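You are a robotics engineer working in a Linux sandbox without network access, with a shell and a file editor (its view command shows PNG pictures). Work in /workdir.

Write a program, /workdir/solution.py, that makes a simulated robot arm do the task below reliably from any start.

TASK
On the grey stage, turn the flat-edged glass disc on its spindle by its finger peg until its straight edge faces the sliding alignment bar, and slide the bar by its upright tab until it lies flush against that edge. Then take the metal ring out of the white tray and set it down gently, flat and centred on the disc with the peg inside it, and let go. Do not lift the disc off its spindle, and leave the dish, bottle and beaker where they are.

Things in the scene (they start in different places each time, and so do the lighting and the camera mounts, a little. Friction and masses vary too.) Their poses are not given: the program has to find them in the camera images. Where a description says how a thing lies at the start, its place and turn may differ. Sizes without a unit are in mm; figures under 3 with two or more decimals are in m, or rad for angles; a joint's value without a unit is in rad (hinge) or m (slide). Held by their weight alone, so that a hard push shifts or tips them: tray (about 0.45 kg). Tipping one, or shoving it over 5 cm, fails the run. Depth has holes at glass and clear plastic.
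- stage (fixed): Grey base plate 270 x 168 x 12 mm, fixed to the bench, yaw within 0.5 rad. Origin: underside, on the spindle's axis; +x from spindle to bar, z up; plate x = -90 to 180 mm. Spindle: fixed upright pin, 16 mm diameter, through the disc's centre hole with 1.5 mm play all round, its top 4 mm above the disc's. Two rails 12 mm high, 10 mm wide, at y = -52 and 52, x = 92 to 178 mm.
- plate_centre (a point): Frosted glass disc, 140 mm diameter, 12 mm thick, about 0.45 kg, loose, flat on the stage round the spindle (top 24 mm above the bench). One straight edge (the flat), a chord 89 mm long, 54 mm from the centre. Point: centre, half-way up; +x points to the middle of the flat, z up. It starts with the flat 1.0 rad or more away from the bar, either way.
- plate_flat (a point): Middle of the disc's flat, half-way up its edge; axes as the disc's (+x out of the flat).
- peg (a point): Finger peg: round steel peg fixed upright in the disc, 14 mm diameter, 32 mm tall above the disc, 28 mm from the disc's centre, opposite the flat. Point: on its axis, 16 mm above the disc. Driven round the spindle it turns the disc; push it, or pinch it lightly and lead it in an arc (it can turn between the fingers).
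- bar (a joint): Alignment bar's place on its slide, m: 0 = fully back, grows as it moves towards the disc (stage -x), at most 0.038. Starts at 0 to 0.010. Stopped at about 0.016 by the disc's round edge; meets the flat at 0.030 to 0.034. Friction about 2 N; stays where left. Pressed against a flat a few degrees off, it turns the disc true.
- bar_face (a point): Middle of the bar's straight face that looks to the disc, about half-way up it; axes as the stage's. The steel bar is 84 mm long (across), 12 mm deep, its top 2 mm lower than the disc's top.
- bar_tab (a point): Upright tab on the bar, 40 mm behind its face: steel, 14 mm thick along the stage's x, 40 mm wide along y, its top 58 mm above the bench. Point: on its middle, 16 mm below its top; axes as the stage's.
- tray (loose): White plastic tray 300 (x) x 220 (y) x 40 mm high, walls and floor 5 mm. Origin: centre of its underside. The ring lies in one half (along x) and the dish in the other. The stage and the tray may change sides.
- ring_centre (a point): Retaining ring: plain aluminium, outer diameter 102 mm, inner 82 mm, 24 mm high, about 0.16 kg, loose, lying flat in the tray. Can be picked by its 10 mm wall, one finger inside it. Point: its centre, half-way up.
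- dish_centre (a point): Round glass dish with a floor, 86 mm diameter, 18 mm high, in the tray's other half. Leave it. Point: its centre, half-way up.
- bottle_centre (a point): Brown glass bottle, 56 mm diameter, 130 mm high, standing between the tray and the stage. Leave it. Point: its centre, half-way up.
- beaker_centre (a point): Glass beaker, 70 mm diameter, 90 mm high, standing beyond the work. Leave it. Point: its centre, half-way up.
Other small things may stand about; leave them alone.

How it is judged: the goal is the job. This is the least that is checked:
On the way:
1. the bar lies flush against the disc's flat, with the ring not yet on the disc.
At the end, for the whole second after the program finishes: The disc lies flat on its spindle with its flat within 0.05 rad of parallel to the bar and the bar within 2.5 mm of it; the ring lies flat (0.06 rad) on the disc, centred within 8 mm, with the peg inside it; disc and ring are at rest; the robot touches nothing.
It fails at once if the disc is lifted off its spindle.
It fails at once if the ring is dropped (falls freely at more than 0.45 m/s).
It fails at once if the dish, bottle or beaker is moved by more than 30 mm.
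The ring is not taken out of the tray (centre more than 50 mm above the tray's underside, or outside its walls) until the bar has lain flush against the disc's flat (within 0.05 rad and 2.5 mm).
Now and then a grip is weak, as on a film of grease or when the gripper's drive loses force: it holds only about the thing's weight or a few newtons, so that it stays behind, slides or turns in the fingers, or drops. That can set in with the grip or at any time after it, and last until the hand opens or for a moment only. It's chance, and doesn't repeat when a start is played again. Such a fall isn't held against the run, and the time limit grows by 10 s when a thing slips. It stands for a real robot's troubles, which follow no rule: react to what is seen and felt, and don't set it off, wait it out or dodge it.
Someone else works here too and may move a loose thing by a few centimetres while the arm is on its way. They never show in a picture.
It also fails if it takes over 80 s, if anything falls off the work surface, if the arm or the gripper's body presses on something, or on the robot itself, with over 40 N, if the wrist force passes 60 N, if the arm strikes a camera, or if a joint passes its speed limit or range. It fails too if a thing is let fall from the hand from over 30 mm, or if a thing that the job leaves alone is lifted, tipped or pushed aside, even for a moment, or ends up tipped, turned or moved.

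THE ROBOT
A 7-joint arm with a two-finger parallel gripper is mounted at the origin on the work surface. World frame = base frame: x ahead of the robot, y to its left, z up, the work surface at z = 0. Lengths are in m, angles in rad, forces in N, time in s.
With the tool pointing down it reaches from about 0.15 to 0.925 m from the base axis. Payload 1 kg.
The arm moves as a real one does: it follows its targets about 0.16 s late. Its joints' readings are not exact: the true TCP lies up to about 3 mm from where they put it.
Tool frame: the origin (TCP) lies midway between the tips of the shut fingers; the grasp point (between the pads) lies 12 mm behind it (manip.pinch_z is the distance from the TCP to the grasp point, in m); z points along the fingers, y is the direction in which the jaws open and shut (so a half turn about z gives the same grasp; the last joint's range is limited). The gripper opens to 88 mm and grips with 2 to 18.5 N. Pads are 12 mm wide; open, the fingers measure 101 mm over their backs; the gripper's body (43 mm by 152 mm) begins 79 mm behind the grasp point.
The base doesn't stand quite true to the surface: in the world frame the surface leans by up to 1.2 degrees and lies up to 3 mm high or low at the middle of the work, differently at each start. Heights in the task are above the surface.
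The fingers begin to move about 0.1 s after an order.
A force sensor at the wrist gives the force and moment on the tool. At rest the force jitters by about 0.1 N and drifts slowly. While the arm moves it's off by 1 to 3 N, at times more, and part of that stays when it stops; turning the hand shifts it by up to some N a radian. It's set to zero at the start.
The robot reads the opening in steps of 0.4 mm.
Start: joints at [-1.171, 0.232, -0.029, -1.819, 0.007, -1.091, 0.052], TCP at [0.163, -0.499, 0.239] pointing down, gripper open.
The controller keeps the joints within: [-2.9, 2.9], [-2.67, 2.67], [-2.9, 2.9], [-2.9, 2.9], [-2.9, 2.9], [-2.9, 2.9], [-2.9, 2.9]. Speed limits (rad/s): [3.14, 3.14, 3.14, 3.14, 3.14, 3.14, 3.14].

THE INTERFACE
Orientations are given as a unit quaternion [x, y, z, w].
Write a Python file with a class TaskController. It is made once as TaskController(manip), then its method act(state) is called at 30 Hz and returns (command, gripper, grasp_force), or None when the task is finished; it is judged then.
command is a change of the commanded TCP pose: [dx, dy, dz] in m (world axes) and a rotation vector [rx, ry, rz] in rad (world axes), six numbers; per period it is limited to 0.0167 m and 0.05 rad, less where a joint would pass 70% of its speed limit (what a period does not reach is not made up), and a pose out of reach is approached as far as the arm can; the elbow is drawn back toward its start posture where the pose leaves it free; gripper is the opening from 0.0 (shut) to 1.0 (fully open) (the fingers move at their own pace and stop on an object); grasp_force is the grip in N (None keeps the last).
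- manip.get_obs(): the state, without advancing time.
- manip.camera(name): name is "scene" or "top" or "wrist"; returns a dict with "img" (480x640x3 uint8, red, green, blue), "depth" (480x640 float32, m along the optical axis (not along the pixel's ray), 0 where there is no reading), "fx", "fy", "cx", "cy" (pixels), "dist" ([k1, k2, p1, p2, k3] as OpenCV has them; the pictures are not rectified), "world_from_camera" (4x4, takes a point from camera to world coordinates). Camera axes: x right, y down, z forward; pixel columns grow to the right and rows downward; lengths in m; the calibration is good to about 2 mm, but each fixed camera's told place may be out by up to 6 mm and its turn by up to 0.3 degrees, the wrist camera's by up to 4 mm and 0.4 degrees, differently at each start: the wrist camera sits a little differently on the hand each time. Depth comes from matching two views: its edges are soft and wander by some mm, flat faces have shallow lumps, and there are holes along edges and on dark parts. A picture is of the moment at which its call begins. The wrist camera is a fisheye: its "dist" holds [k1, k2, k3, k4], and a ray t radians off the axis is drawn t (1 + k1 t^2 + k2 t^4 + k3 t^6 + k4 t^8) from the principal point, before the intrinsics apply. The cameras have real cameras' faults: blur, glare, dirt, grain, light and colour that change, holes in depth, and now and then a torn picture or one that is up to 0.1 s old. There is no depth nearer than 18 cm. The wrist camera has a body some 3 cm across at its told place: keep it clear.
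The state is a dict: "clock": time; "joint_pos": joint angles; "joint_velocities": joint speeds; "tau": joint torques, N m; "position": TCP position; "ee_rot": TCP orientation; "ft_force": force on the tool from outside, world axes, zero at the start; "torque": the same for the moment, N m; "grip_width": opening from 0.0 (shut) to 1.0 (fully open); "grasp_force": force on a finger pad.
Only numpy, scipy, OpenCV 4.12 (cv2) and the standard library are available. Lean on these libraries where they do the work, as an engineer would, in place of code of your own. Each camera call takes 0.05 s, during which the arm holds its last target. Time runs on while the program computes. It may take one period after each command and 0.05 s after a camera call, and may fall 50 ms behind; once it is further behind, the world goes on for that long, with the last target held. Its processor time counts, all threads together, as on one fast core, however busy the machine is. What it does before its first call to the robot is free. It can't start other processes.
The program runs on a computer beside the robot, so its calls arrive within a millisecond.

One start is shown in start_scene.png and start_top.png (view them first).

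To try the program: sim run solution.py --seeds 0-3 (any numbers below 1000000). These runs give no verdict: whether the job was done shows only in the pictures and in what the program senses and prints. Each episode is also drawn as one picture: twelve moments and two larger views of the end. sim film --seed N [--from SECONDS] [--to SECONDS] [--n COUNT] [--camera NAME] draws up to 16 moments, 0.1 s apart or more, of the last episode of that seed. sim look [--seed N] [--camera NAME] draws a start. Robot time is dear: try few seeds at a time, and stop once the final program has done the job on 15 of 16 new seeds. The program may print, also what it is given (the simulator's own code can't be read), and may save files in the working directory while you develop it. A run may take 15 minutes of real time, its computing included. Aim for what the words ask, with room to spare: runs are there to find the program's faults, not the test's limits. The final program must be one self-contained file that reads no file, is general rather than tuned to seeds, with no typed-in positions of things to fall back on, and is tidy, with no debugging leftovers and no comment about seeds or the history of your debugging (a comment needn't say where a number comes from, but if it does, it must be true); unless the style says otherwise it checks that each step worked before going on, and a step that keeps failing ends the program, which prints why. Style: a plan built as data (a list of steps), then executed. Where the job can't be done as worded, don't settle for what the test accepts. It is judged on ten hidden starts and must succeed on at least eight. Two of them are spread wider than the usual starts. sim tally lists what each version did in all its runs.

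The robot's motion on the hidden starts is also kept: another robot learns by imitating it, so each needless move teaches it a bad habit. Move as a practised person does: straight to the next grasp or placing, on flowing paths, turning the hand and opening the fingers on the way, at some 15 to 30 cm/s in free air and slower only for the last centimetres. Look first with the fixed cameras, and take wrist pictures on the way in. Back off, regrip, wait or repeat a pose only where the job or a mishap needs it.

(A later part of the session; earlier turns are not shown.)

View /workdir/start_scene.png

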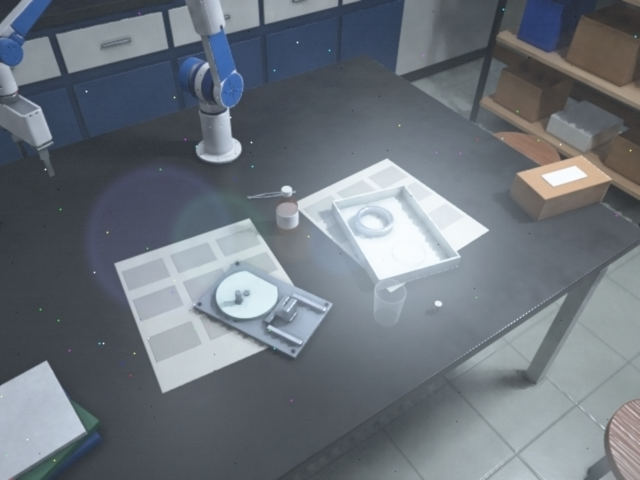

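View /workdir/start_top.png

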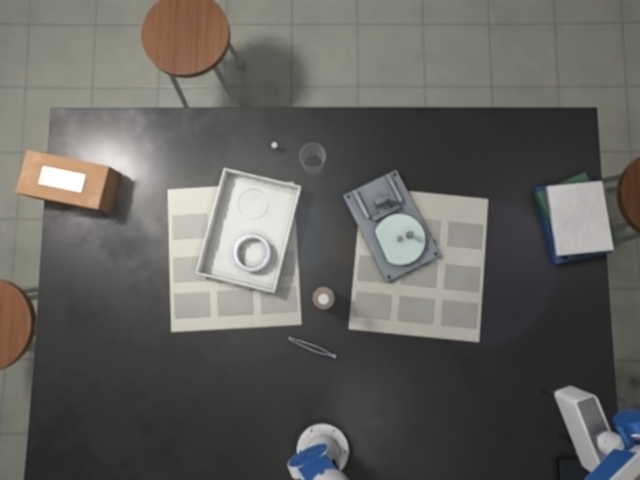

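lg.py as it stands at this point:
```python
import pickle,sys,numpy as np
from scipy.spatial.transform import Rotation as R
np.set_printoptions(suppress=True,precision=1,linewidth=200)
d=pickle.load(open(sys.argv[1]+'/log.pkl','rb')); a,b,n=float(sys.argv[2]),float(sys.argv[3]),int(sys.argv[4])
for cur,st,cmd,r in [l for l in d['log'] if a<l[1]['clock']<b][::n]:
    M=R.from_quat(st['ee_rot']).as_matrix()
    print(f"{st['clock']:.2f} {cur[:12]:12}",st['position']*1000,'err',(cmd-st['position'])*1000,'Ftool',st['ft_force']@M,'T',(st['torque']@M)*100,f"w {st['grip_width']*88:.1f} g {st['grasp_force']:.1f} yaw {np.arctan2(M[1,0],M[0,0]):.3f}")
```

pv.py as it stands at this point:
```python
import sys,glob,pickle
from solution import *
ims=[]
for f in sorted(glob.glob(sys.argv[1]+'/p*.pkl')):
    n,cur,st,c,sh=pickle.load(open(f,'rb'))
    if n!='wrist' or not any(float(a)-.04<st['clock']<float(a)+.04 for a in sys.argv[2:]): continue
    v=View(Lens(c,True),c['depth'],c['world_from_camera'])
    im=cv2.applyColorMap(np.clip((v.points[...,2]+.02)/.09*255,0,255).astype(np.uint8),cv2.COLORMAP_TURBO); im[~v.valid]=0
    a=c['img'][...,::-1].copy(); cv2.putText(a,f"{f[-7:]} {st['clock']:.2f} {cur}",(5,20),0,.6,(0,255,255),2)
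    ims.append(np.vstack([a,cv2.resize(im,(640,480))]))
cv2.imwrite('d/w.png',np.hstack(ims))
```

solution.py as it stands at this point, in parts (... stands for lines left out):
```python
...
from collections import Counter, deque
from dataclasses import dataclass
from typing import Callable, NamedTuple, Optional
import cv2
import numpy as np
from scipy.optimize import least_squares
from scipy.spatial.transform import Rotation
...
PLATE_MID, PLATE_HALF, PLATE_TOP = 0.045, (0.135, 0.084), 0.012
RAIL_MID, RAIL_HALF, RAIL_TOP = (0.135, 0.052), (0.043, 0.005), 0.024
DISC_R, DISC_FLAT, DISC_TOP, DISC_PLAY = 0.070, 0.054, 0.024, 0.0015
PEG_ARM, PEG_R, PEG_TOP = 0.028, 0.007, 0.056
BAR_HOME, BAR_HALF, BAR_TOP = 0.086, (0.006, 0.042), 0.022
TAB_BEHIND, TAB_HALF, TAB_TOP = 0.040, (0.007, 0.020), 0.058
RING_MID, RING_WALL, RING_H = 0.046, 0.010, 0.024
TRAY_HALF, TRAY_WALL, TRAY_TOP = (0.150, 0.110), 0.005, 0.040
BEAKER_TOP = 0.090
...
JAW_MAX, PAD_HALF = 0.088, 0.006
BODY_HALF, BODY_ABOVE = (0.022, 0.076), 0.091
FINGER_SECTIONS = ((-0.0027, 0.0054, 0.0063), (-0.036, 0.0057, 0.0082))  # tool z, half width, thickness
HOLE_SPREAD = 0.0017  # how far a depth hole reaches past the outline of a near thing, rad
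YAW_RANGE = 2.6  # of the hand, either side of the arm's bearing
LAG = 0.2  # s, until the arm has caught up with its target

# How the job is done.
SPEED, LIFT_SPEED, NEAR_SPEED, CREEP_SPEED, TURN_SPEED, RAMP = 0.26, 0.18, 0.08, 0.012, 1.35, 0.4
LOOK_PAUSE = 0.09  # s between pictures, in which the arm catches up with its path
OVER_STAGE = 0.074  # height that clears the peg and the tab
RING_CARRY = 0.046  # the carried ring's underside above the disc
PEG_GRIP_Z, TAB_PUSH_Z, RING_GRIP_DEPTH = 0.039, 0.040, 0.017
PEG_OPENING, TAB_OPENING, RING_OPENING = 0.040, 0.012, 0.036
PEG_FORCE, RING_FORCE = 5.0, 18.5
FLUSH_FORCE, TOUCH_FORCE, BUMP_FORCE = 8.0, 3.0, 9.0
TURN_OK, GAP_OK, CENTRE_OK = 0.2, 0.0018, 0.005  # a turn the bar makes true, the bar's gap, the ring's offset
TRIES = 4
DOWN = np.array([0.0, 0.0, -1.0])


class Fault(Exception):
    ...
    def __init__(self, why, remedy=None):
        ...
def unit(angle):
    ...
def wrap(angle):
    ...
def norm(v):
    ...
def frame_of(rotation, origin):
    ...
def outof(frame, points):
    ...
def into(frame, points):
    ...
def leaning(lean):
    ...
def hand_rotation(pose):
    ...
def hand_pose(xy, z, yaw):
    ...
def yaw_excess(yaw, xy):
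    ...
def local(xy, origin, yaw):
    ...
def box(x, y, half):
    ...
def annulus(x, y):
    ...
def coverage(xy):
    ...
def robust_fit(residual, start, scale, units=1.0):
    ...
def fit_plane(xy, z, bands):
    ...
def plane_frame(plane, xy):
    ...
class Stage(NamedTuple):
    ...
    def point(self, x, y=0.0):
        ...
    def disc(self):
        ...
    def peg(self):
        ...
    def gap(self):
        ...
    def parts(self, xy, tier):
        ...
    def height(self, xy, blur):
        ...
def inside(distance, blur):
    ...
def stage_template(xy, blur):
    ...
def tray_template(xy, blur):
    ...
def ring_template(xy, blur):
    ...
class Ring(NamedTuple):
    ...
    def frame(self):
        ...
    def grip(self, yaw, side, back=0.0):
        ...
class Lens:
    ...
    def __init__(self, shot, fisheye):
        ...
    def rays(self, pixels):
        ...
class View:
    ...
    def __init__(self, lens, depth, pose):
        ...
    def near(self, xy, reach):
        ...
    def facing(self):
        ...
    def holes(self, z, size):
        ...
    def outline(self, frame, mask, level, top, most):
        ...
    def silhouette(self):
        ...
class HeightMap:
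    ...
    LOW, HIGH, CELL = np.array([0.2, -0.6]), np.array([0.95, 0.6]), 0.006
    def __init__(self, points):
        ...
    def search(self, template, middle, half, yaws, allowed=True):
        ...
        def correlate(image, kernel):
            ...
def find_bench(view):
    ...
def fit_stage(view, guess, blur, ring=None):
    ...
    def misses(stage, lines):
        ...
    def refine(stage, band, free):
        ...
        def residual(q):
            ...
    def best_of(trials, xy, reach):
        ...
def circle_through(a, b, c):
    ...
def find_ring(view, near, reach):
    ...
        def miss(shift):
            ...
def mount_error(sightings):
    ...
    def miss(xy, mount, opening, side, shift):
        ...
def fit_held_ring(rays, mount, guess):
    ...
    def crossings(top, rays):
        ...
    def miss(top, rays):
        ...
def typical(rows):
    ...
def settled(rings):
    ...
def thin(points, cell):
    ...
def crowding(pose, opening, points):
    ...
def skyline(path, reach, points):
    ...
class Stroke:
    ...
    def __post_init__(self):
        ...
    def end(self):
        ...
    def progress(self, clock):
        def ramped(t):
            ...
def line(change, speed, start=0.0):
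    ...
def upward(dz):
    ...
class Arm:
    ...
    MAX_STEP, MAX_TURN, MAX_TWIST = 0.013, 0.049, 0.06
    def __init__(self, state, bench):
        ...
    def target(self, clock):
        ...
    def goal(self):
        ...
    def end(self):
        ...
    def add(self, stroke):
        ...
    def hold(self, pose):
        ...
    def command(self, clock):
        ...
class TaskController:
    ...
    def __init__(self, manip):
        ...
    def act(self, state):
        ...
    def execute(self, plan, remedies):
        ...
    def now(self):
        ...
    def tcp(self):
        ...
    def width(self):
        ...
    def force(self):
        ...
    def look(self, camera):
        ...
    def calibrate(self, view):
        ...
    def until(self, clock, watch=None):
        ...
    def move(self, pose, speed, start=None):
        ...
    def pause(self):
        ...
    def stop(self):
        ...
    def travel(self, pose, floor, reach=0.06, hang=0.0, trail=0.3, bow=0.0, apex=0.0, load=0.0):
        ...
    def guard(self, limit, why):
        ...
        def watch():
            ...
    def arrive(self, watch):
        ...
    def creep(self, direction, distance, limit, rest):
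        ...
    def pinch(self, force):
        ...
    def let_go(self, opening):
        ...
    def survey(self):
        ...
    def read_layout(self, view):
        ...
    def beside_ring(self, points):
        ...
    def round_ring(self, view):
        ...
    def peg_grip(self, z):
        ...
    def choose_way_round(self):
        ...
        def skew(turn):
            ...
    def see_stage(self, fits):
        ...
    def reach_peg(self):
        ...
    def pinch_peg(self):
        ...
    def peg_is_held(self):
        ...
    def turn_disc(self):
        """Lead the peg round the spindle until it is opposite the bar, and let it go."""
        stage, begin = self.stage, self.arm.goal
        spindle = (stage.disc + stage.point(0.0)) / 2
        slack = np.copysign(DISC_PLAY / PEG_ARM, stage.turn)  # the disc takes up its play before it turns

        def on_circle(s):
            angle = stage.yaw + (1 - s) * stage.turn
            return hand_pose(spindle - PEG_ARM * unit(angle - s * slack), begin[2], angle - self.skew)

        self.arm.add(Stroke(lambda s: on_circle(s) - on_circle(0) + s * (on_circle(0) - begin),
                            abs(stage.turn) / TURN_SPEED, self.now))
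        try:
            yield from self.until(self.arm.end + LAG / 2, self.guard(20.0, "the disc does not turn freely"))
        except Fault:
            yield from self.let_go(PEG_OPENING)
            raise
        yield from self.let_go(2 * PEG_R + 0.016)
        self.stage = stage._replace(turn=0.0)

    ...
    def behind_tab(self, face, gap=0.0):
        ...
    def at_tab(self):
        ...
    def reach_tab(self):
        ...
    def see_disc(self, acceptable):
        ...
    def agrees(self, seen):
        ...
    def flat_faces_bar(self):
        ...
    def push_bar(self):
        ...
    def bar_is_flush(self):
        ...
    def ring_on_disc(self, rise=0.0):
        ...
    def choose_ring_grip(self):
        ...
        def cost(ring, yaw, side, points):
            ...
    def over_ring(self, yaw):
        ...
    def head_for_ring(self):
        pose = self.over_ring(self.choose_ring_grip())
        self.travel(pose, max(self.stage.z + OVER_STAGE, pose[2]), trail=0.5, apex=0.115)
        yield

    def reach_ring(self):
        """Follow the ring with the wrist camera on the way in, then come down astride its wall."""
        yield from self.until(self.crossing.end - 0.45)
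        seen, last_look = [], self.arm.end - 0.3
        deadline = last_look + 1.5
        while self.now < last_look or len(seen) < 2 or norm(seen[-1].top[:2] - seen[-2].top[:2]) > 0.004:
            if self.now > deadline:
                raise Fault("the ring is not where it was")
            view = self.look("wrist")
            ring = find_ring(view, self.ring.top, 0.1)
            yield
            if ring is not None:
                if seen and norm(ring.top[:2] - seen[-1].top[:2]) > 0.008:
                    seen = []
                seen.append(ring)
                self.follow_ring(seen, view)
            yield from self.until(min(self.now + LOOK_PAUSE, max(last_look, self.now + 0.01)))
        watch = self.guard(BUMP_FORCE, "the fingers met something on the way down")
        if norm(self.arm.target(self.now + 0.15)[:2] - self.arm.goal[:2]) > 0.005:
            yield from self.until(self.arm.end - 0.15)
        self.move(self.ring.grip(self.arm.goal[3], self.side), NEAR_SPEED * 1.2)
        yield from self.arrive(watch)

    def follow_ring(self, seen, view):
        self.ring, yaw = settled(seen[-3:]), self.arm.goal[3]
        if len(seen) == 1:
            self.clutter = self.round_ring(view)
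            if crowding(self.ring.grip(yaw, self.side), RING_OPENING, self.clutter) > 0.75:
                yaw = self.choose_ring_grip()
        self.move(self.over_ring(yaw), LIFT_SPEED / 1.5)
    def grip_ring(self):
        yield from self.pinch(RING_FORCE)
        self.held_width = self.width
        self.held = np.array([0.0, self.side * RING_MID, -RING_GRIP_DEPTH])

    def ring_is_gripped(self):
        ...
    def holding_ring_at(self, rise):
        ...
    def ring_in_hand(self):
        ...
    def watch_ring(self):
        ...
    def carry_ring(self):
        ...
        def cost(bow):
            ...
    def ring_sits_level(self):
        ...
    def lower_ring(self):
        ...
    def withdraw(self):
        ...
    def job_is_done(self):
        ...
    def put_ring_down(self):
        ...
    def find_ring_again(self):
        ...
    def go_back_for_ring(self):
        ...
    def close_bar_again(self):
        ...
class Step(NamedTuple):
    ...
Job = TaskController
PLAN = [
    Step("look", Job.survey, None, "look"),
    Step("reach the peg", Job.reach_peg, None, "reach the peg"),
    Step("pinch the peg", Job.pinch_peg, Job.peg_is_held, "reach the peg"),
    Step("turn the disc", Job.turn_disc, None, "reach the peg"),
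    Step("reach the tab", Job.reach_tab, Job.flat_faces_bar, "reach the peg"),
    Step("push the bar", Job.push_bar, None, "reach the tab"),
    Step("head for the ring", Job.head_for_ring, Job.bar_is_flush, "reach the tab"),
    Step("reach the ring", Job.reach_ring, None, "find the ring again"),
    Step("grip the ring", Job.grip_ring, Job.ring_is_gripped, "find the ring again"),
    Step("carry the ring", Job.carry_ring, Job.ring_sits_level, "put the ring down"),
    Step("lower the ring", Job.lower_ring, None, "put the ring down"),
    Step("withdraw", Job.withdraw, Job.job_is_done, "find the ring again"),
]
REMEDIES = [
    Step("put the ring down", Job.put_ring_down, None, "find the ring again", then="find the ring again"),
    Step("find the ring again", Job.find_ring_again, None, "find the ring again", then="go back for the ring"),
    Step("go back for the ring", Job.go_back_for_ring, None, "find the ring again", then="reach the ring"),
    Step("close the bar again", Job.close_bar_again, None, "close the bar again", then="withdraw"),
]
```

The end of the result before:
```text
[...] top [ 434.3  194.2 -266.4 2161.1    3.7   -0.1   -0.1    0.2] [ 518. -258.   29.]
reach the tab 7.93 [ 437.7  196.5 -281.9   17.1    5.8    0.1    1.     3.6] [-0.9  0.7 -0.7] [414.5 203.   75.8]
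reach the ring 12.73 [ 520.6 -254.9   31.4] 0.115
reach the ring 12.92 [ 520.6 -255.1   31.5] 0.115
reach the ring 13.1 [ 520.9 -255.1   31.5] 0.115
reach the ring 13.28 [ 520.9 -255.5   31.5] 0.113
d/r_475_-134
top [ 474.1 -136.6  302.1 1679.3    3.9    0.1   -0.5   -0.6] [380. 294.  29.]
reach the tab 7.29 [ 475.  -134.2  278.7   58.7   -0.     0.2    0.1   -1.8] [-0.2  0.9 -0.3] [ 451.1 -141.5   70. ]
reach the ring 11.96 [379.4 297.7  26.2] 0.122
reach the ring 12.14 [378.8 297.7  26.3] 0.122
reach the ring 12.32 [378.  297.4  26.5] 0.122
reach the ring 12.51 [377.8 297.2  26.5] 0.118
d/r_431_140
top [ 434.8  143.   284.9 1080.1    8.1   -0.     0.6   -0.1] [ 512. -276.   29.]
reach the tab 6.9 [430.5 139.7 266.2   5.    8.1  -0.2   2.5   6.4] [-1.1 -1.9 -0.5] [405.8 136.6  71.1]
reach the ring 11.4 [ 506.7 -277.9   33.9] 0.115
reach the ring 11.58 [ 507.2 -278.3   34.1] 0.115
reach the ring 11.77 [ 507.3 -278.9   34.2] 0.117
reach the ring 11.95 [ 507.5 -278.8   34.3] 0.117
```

```bash
cd /workdir; python3 - <<'E'
s=open('/workdir/solution.py').read()
def rep(a,b):
    global s
    assert s.count(a)==1,a
    s=s.replace(a,b)
rep('''        """Lead the peg round the spindle until it is opposite the bar, and let it go."""
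        stage, begin = self.stage, self.arm.goal
''','''        """Lead the peg round the spindle until it is opposite the bar, and let it go.

        The jaws ease off a little, so that the peg can slide along the pads and is neither lifted nor pressed.
        """
        self.opening, self.grip_force = self.width + PEG_EASE, RING_FORCE
        stage, begin = self.stage, self.arm.goal
''')
rep("slack = np.copysign(DISC_PLAY / PEG_ARM, stage.turn)  # the disc takes up its play before it turns","slack = np.copysign((DISC_PLAY + PEG_EASE / 2) / PEG_ARM, stage.turn)  # taken up before the disc turns")
rep("PEG_OPENING, TAB_OPENING, RING_OPENING = 0.040, 0.012, 0.036","PEG_OPENING, PEG_EASE, TAB_OPENING, RING_OPENING = 0.040, 0.0015, 0.012, 0.036")
rep("PEG_FORCE, RING_FORCE = 5.0, 18.5","PEG_FORCE, FULL_FORCE = 4.0, 18.5")
s=s.replace("RING_FORCE","FULL_FORCE")
rep('''        self.move(self.ring.grip(self.arm.goal[3], self.side), NEAR_SPEED * 1.2)
        yield from self.arrive(watch)
''','''        self.move(self.ring.grip(self.arm.goal[3], self.side), NEAR_SPEED * 1.2)
        while self.tcp[2] > self.ring.top[2] + 0.052 and self.now < self.arm.end:
            yield
        ring = find_ring(self.look("wrist"), self.ring.top, 0.1)
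        if ring is not None and norm(ring.top[:2] - self.ring.top[:2]) > 0.008:
            self.pause()
            self.ring = settled([ring])
            raise Fault("the ring has been moved")
        yield from self.arrive(watch)
''')
rep("trail=0.5, apex=0.115","trail=0.4, apex=0.115")
open('/workdir/solution.py','w').write(s)
E
cat solution.py devtail.py > dev.py; sim run dev.py --seeds 10,11,5,0 | grep -A1 'seed\|reach the tab\|Done\|The ring\|, .*: ' | cut -c1-150
```

```text
seed 10: ran (21.57 s, 0.2 s of it while the program computed)
  peaks (forces smoothed over 0.04 s; joint_speed as a share of its limit): {'wrist_N': 13.63, 'joint_speed': 0.57}
  printed:
--
    6.55 > reach the tab w=25.9 tcp=[ 417.9 -306.4   41.3]
        fit_stage 7.08 [443.8, -312.9, -363.0, -38.1, 8.3, -0.0, -1.8, 1.6]
--
    The ring lies 1.1 mm off centre; the bar's gap is -0.6 mm.
    Done at 20.3 s.
    /workdir/d/r_444_-313
seed 11: ran (20.89 s, 0.19 s of it while the program computed)
  peaks (forces smoothed over 0.04 s; joint_speed as a share of its limit): {'wrist_N': 12.55, 'joint_speed': 0.57}
  printed:
--
    6.24 > reach the tab w=25.9 tcp=[ 372.9 -235.7   38.1]
        fit_stage 6.78 [397.7, -248.5, -485.0, -109.2, 2.9, -0.5, -1.8, -0.9]
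--
    The ring lies 1.1 mm off centre; the bar's gap is -0.5 mm.
    Done at 19.6 s.
    /workdir/d/r_398_-248
seed 5: ran (22.75 s, 0.2 s of it while the program computed)
  peaks (forces smoothed over 0.04 s; joint_speed as a share of its limit): {'wrist_N': 11.86, 'joint_speed': 0.39}
  printed:
--
    8.32 > reach the tab w=25.9 tcp=[427.7 286.8  44.3]
        fit_stage 8.85 [453.5, 276.9, -221.3, 22.4, 11.5, -0.0, 1.5, 4.2]
--
    The ring lies 1.3 mm off centre; the bar's gap is -0.9 mm.
    Done at 21.4 s.
    /workdir/d/r_453_277
seed 0: ran (19.65 s, 0.18 s of it while the program computed)
  peaks (forces smoothed over 0.04 s; joint_speed as a share of its limit): {'wrist_N': 12.5, 'joint_speed': 0.44}
  printed:
--
    5.87 > reach the tab w=25.9 tcp=[ 435.  -213.8   39.8]
        fit_stage 6.4 [460.8, -225.4, -492.9, -109.9, 0.4, -0.7, -2.3, 0.7]
--
    The ring lies 0.5 mm off centre; the bar's gap is -1.1 mm.
    Done at 18.4 s.
    /workdir/d/r_461_-225
seed 0 drawn, picture: /workdir/pics/film_30_0.png
seed 5 drawn, picture: /workdir/pics/film_30_5.png
seed 10 drawn, picture: /workdir/pics/film_30_10.png
seed 11 drawn, picture: /workdir/pics/film_30_11.png
4 run
```

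```bash
cd /workdir; python3 lg.py d/r_398_-248 3.5 6.5 5; python3 lg.py d/r_461_-225 3.4 6.1 5; python3 lg.py d/r_444_-313 3.4 6.8 6;  python3 lg.py d/r_453_277 5 8.5 8; python3 pv.py d/r_398_-248 6.78
```

```text
3.51 pinch the pe [ 426.5 -240.2   39.9] err [ 0.1  0.3 -0.5] Ftool [ 0.5  0.9 -0.3] T [ 0.6 -1.   2.5] w 28.4 g 0.0 yaw -2.917
3.67 pinch the pe [ 426.4 -240.2   39.8] err [ 0.2  0.4 -0.5] Ftool [ 0.3  0.9 -1.1] T [ 2.8 -1.2 -0.9] w 13.8 g 4.0 yaw -2.917
3.84 turn the dis [ 426.4 -240.2   39.7] err [ 0.1  0.8 -0.4] Ftool [-0.1  0.4  0.2] T [ 2.8 -3.6  1. ] w 14.2 g 0.0 yaw -2.917
4.01 turn the dis [ 426.3 -240.2   39.5] err [-0.9  4.3 -0.2] Ftool [-0.1  0.9 -0. ] T [ 1.3 -0.3  0.7] w 15.2 g 0.0 yaw -2.894
4.17 turn the dis [ 425.5 -237.9   39. ] err [-3.1  7.5  0.2] Ftool [ 1.2 -0.5  0.6] T [23.6  4.6  1.3] w 15.2 g 0.6 yaw -2.778
4.34 turn the dis [ 423.  -232.5   38.9] err [-4.8  7.1  0.2] Ftool [ 0.2 -0.5  0.2] T [18.   3.   0.2] w 15.2 g 0.4 yaw -2.580
4.51 turn the dis [ 419.1 -227.5   38.9] err [-6.2  5.8  0.2] Ftool [ 0.8  0.4 -0.6] T [17.1  3.8 -0.3] w 15.2 g 0.4 yaw -2.360
4.67 turn the dis [ 414.1 -223.4   38.8] err [-7.2  4.2  0.2] Ftool [ 0.8 -0.   0.3] T [15.7  2.3  0.7] w 15.2 g 0.4 yaw -2.135
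4.84 turn the dis [ 408.4 -220.6   38.8] err [-7.9  2.5  0.3] Ftool [ 0.4 -0.6  0.1] T [15.   3.4 -1. ] w 15.2 g 0.4 yaw -1.910
5.01 turn the dis [ 402.1 -219.3   38.7] err [-8.1  0.6  0.3] Ftool [ 1.7 -0.7  0.3] T [14.1  3.8 -0.1] w 15.2 g 0.4 yaw -1.685
5.17 turn the dis [ 395.7 -219.2   38.7] err [-7.9 -1.4  0.3] Ftool [-1.1 -0.8 -0.6] T [18.1 -2.6 -0.4] w 15.2 g 0.5 yaw -1.460
5.34 turn the dis [ 389.6 -220.6   38.6] err [-7.4 -3.3  0.4] Ftool [-0.9 -1.1 -0.3] T [20.4 -5.1  0.7] w 15.2 g 0.5 yaw -1.234
5.51 turn the dis [ 383.8 -223.4   38.6] err [-6.3 -5.1  0.4] Ftool [-1.  -2.6 -0.4] T [ 25.9 -17.9  -2.6] w 15.2 g 0.7 yaw -1.009
5.67 turn the dis [ 378.7 -227.2   38.5] err [-4.3 -6.   0.6] Ftool [-0.4 -1.3  1. ] T [ 25.9 -19.2  -1.1] w 15.2 g 0.7 yaw -0.784
5.84 turn the dis [ 375.  -231.8   38.3] err [-1.5 -3.3  0.8] Ftool [-0.6 -1.1 -0.7] T [ 21.1 -16.5  -1.4] w 15.2 g 0.6 yaw -0.596
6.01 turn the dis [ 373.8 -233.7   38.3] err [-0.3 -1.5  0.8] Ftool [ 0.8 -1.2 -0.2] T [14.8  4.2 -2.3] w 15.2 g 0.4 yaw -0.505
6.17 turn the dis [ 372.7 -234.8   38.5] err [ 0.8 -0.4  0.6] Ftool [ 0.1 -0.2  0. ] T [ 0.9 -0.7 -1. ] w 17.4 g 0.0 yaw -0.486
6.34 reach the ta [ 373.1 -235.6   39.1] err [0.4 0.5 1.1] Ftool [ 0.6 -0.1  0.1] T [ 1.  -1.1 -1.3] w 29.4 g 0.0 yaw -0.484
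3.43 reach the pe [ 475.9 -201.5   46.8] err [ 0.1  0.1 -3.9] Ftool [ 0.2 -2.  -0.2] T [ 5.6 -0.9 -0.5] w 40.1 g 0.0 yaw -2.105
3.60 pinch the pe [ 475.9 -201.5   43.8] err [ 0.   0.1 -0.9] Ftool [ 0.1 -1.8  0.3] T [ 6.2 -0.4  0.7] w 40.1 g 0.0 yaw -2.105
3.77 pinch the pe [ 475.5 -201.4   43.3] err [ 0.4 -0.  -0.4] Ftool [ 0.1 -2.1  0.1] T [ 7.4 -0.1  0.6] w 28.4 g 0.0 yaw -2.105
3.93 pinch the pe [ 475.1 -201.2   43.1] err [ 0.8 -0.2 -0.2] Ftool [ 0.2 -1.9 -0.4] T [5.5 0.1 0.8] w 13.8 g 4.0 yaw -2.105
4.10 turn the dis [ 475.2 -201.2   43.1] err [ 0.4  0.1 -0.2] Ftool [ 0.3 -2.1 -0. ] T [6.  1.7 0.1] w 14.2 g 0.0 yaw -2.104
4.27 turn the dis [ 475.6 -201.6   43.1] err [-3.4  2.1 -0.2] Ftool [ 0.2 -2.6 -0.3] T [ 2.7 -5.   0.8] w 15.2 g 0.2 yaw -2.082
4.43 turn the dis [ 473.3 -200.9   42.6] err [-7.3  3.1  0.3] Ftool [ 0.4 -1.9  0.4] T [18.4  3.4 -0.2] w 15.2 g 0.3 yaw -1.965
4.60 turn the dis [ 467.9 -199.1   42.6] err [-8.6  1.5  0.3] Ftool [-0.2 -2.6  0.3] T [19.5  5.  -0.4] w 15.2 g 0.4 yaw -1.768
4.77 turn the dis [ 461.5 -198.4   42.6] err [-8.6 -0.5  0.3] Ftool [ 1.4 -0.7  0.2] T [19.2 -2.1 -0. ] w 15.2 g 0.5 yaw -1.547
4.93 turn the dis [ 455.2 -199.    42.6] err [-8.4 -2.6  0.3] Ftool [-1.1 -2.4  0. ] T [18.6 -6.7 -0.2] w 15.2 g 0.6 yaw -1.322
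5.10 turn the dis [ 449.2 -201.    42.6] err [-7.6 -4.7  0.3] Ftool [-2.1 -0.3  0.9] T [ 26.8 -19.4  -0.4] w 15.2 g 0.8 yaw -1.097
5.27 turn the dis [ 443.9 -204.1   42.5] err [-6.2 -6.6  0.3] Ftool [-1.  -1.2 -1. ] T [ 36.7 -34.4  -0. ] w 15.2 g 1.1 yaw -0.871
5.43 turn the dis [ 439.1 -208.7   42.3] err [-3.2 -5.2  0.5] Ftool [-2.8 -0.6 -0.5] T [ 28.7 -28.3  -1.5] w 15.2 g 0.8 yaw -0.662
5.60 turn the dis [ 436.7 -212.3   42.1] err [-0.9 -1.9  0.7] Ftool [-2.6  0.7 -0.2] T [  6.1 -17.8  -1.7] w 15.2 g 0.3 yaw -0.536
5.77 turn the dis [ 436.1 -213.1   42.1] err [-0.3 -1.1  0.7] Ftool [-1.4  0.  -0.3] T [15.3 -6.5 -0.5] w 15.2 g 0.6 yaw -0.498
5.93 reach the ta [ 435.  -214.6   42.4] err [0.8 0.3 0.7] Ftool [-1.5  0.8 -0. ] T [-3.8 -5.2 -0.1] w 29.1 g 0.0 yaw -0.494
3.42 pinch the pe [ 474.  -315.6   43. ] err [-0.2  0.6 -1.2] Ftool [-1.   0.7 -0.2] T [ 0.   0.3 -0.2] w 40.1 g 0.0 yaw 3.105
3.62 pinch the pe [ 474.1 -315.5   42.7] err [-0.2  0.6 -0.9] Ftool [-1.3  0.8 -0.2] T [0.3 0.7 0.5] w 16.7 g 0.0 yaw 3.105
3.82 turn the dis [ 474.1 -315.4   42.6] err [-0.2  0.5 -0.8] Ftool [-0.   1.9 -5.1] T [-27.2  27.    4.4] w 13.5 g 18.5 yaw 3.105
4.02 turn the dis [ 473.6 -315.1   41.7] err [0.1 3.2 0.1] Ftool [-0.9  0.4  0.1] T [2.5 1.  1.6] w 15.2 g 0.0 yaw 3.119
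4.22 turn the dis [ 473.1 -312.2   41.4] err [-0.8  7.4  0.5] Ftool [-0.7  0.6 -0.1] T [14.6  2.2  2.1] w 15.2 g 0.3 yaw -3.038
4.42 turn the dis [ 471.4 -305.6   41.6] err [-2.6  7.7  0.5] Ftool [-0.7 -1.1  0.3] T [16.2  6.1  3.6] w 15.2 g 0.4 yaw -2.798
4.62 turn the dis [ 468.1 -298.5   41.7] err [-4.6  6.3  0.5] Ftool [-0.9 -2.   1.3] T [17.   0.3  2.2] w 15.2 g 0.4 yaw -2.531
4.82 turn the dis [ 463.2 -292.6   41.9] err [-6.3  4.4  0.5] Ftool [-1.6 -1.7  0.6] T [17.4 -3.   0.5] w 15.2 g 0.5 yaw -2.261
5.02 turn the dis [ 456.8 -288.4   42.1] err [-7.5  2.2  0.5] Ftool [ 0.1 -0.5  1.1] T [20.2 -6.1  1.9] w 15.2 g 0.5 yaw -1.990
5.22 turn the dis [ 449.5 -286.2   42.2] err [-7.9 -0.1  0.4] Ftool [-0.8 -1.1  1. ] T [ 20.1 -12.4   1. ] w 15.2 g 0.6 yaw -1.720
5.42 turn the dis [ 442.2 -285.6   42.3] err [-8.  -2.9  0.4] Ftool [-1.1 -2.4  3. ] T [ 26.7 -22.    0.2] w 15.2 g 0.8 yaw -1.449
5.62 turn the dis [ 434.9 -287.1   42.3] err [-7.3 -5.6  0.4] Ftool [-3.  -2.   0.3] T [ 38.1 -34.9  -0.1] w 15.2 g 1.1 yaw -1.178
5.82 turn the dis [ 428.4 -290.4   42.3] err [-5.9 -8.1  0.5] Ftool [-2.1 -2.2 -0.5] T [ 52.8 -48.9  -3.1] w 15.2 g 1.4 yaw -0.907
6.02 turn the dis [ 422.8 -295.9   42.2] err [-3.3 -8.6  0.6] Ftool [-3.9 -3.4 -2.2] T [ 56.3 -55.1  -3.2] w 15.2 g 1.5 yaw -0.639
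6.22 turn the dis [ 418.5 -302.7   42.4] err [ 0.4 -3.6  0.4] Ftool [-0.8  0.6  0.9] T [ 20.3 -14.1  -0.6] w 15.2 g 0.5 yaw -0.434
6.42 turn the dis [ 417.9 -304.5   42.7] err [ 1.  -1.8  0. ] Ftool [-0.3 -0.5  1.4] T [ 21.1 -11.6  -1.7] w 15.2 g 0.6 yaw -0.367
6.62 reach the ta [ 418.7 -307.2   43.7] err [ 0.1  0.9 -0.6] Ftool [ 0.3  0.6 -0. ] T [ 1.  -1.7 -3.2] w 29.1 g 0.0 yaw -0.360
5.02 reach the pe [477.9 263.   48.8] err [ 0.3  0.7 -2.3] Ftool [-1.8 -0.3  0.3] T [  5.7 -12.2  -3.9] w 40.1 g 0.0 yaw 2.634
5.28 pinch the pe [477.7 262.8  47.2] err [ 0.5  0.8 -0.6] Ftool [-2.2 -0.7 -0.1] T [  4.7 -15.   -4.3] w 28.4 g 0.0 yaw 2.634
5.55 turn the dis [478.  262.9  47.3] err [ 0.2  0.7 -0.7] Ftool [-1.9 -1.2 -0.6] T [13.9 -5.3 -6.1] w 13.1 g 18.5 yaw 2.634
5.82 turn the dis [477.9 262.5  47.2] err [-2.6 -3.1 -0.7] Ftool [-2.2 -1.1 -1.2] T [  4.4 -12.7  -4.4] w 15.2 g 0.0 yaw 2.596
6.08 turn the dis [474.2 258.4  47.1] err [-6.8 -5.6 -0.7] Ftool [-2.2  1.1 -0.5] T [-18.6  -3.7  -7.4] w 15.2 g 0.6 yaw 2.340
6.35 turn the dis [466.9 253.1  47. ] err [-9.2 -3.5 -0.6] Ftool [-2.7  1.4  0.5] T [-23.7 -10.9  -7.9] w 15.2 g 0.7 yaw 1.987
6.62 turn the dis [456.6 249.6  47.3] err [-9.3  0.4 -1. ] Ftool [-1.7  2.1  1.7] T [-21.8 -19.8  -7.3] w 15.2 g 0.5 yaw 1.627
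6.88 turn the dis [446.6 250.6  47.8] err [-8.6  3.6 -1.3] Ftool [-1.5  2.5  2.1] T [-26.6 -29.1 -10. ] w 15.2 g 0.6 yaw 1.266
7.15 turn the dis [437.7 254.6  47.7] err [-7.   7.  -1.1] Ftool [-3.   1.8 -1.7] T [-42.2 -22.5  -7.2] w 15.2 g 0.9 yaw 0.905
7.42 turn the dis [430.6 261.7  47.8] err [-4.   9.2 -1. ] Ftool [-3.1  3.8 -2.8] T [-49.3 -27.   -6.5] w 15.2 g 1.1 yaw 0.544
7.68 turn the dis [426.7 271.2  47.6] err [-0.5 10.  -0.7] Ftool [-3.   3.2 -1.6] T [-50.4 -26.   -4.9] w 15.2 g 1.1 yaw 0.184
7.95 turn the dis [426.4 281.   47.5] err [ 0.8  4.8 -0.4] Ftool [-1.1  2.7 -1.3] T [-39.8 -24.1  -3.5] w 15.2 g 0.9 yaw -0.129
8.22 turn the dis [427.1 283.4  47.2] err [ 0.   2.4 -0.1] Ftool [-1.5  3.8 -1.6] T [-54.7 -21.3  -4.7] w 15.2 g 1.2 yaw -0.224
8.48 reach the ta [428.  286.3  48. ] err [-0.8 -0.5  3.8] Ftool [-0.3  1.   0. ] T [-5.9 -2.1 -5.1] w 29.8 g 0.0 yaw -0.228
```

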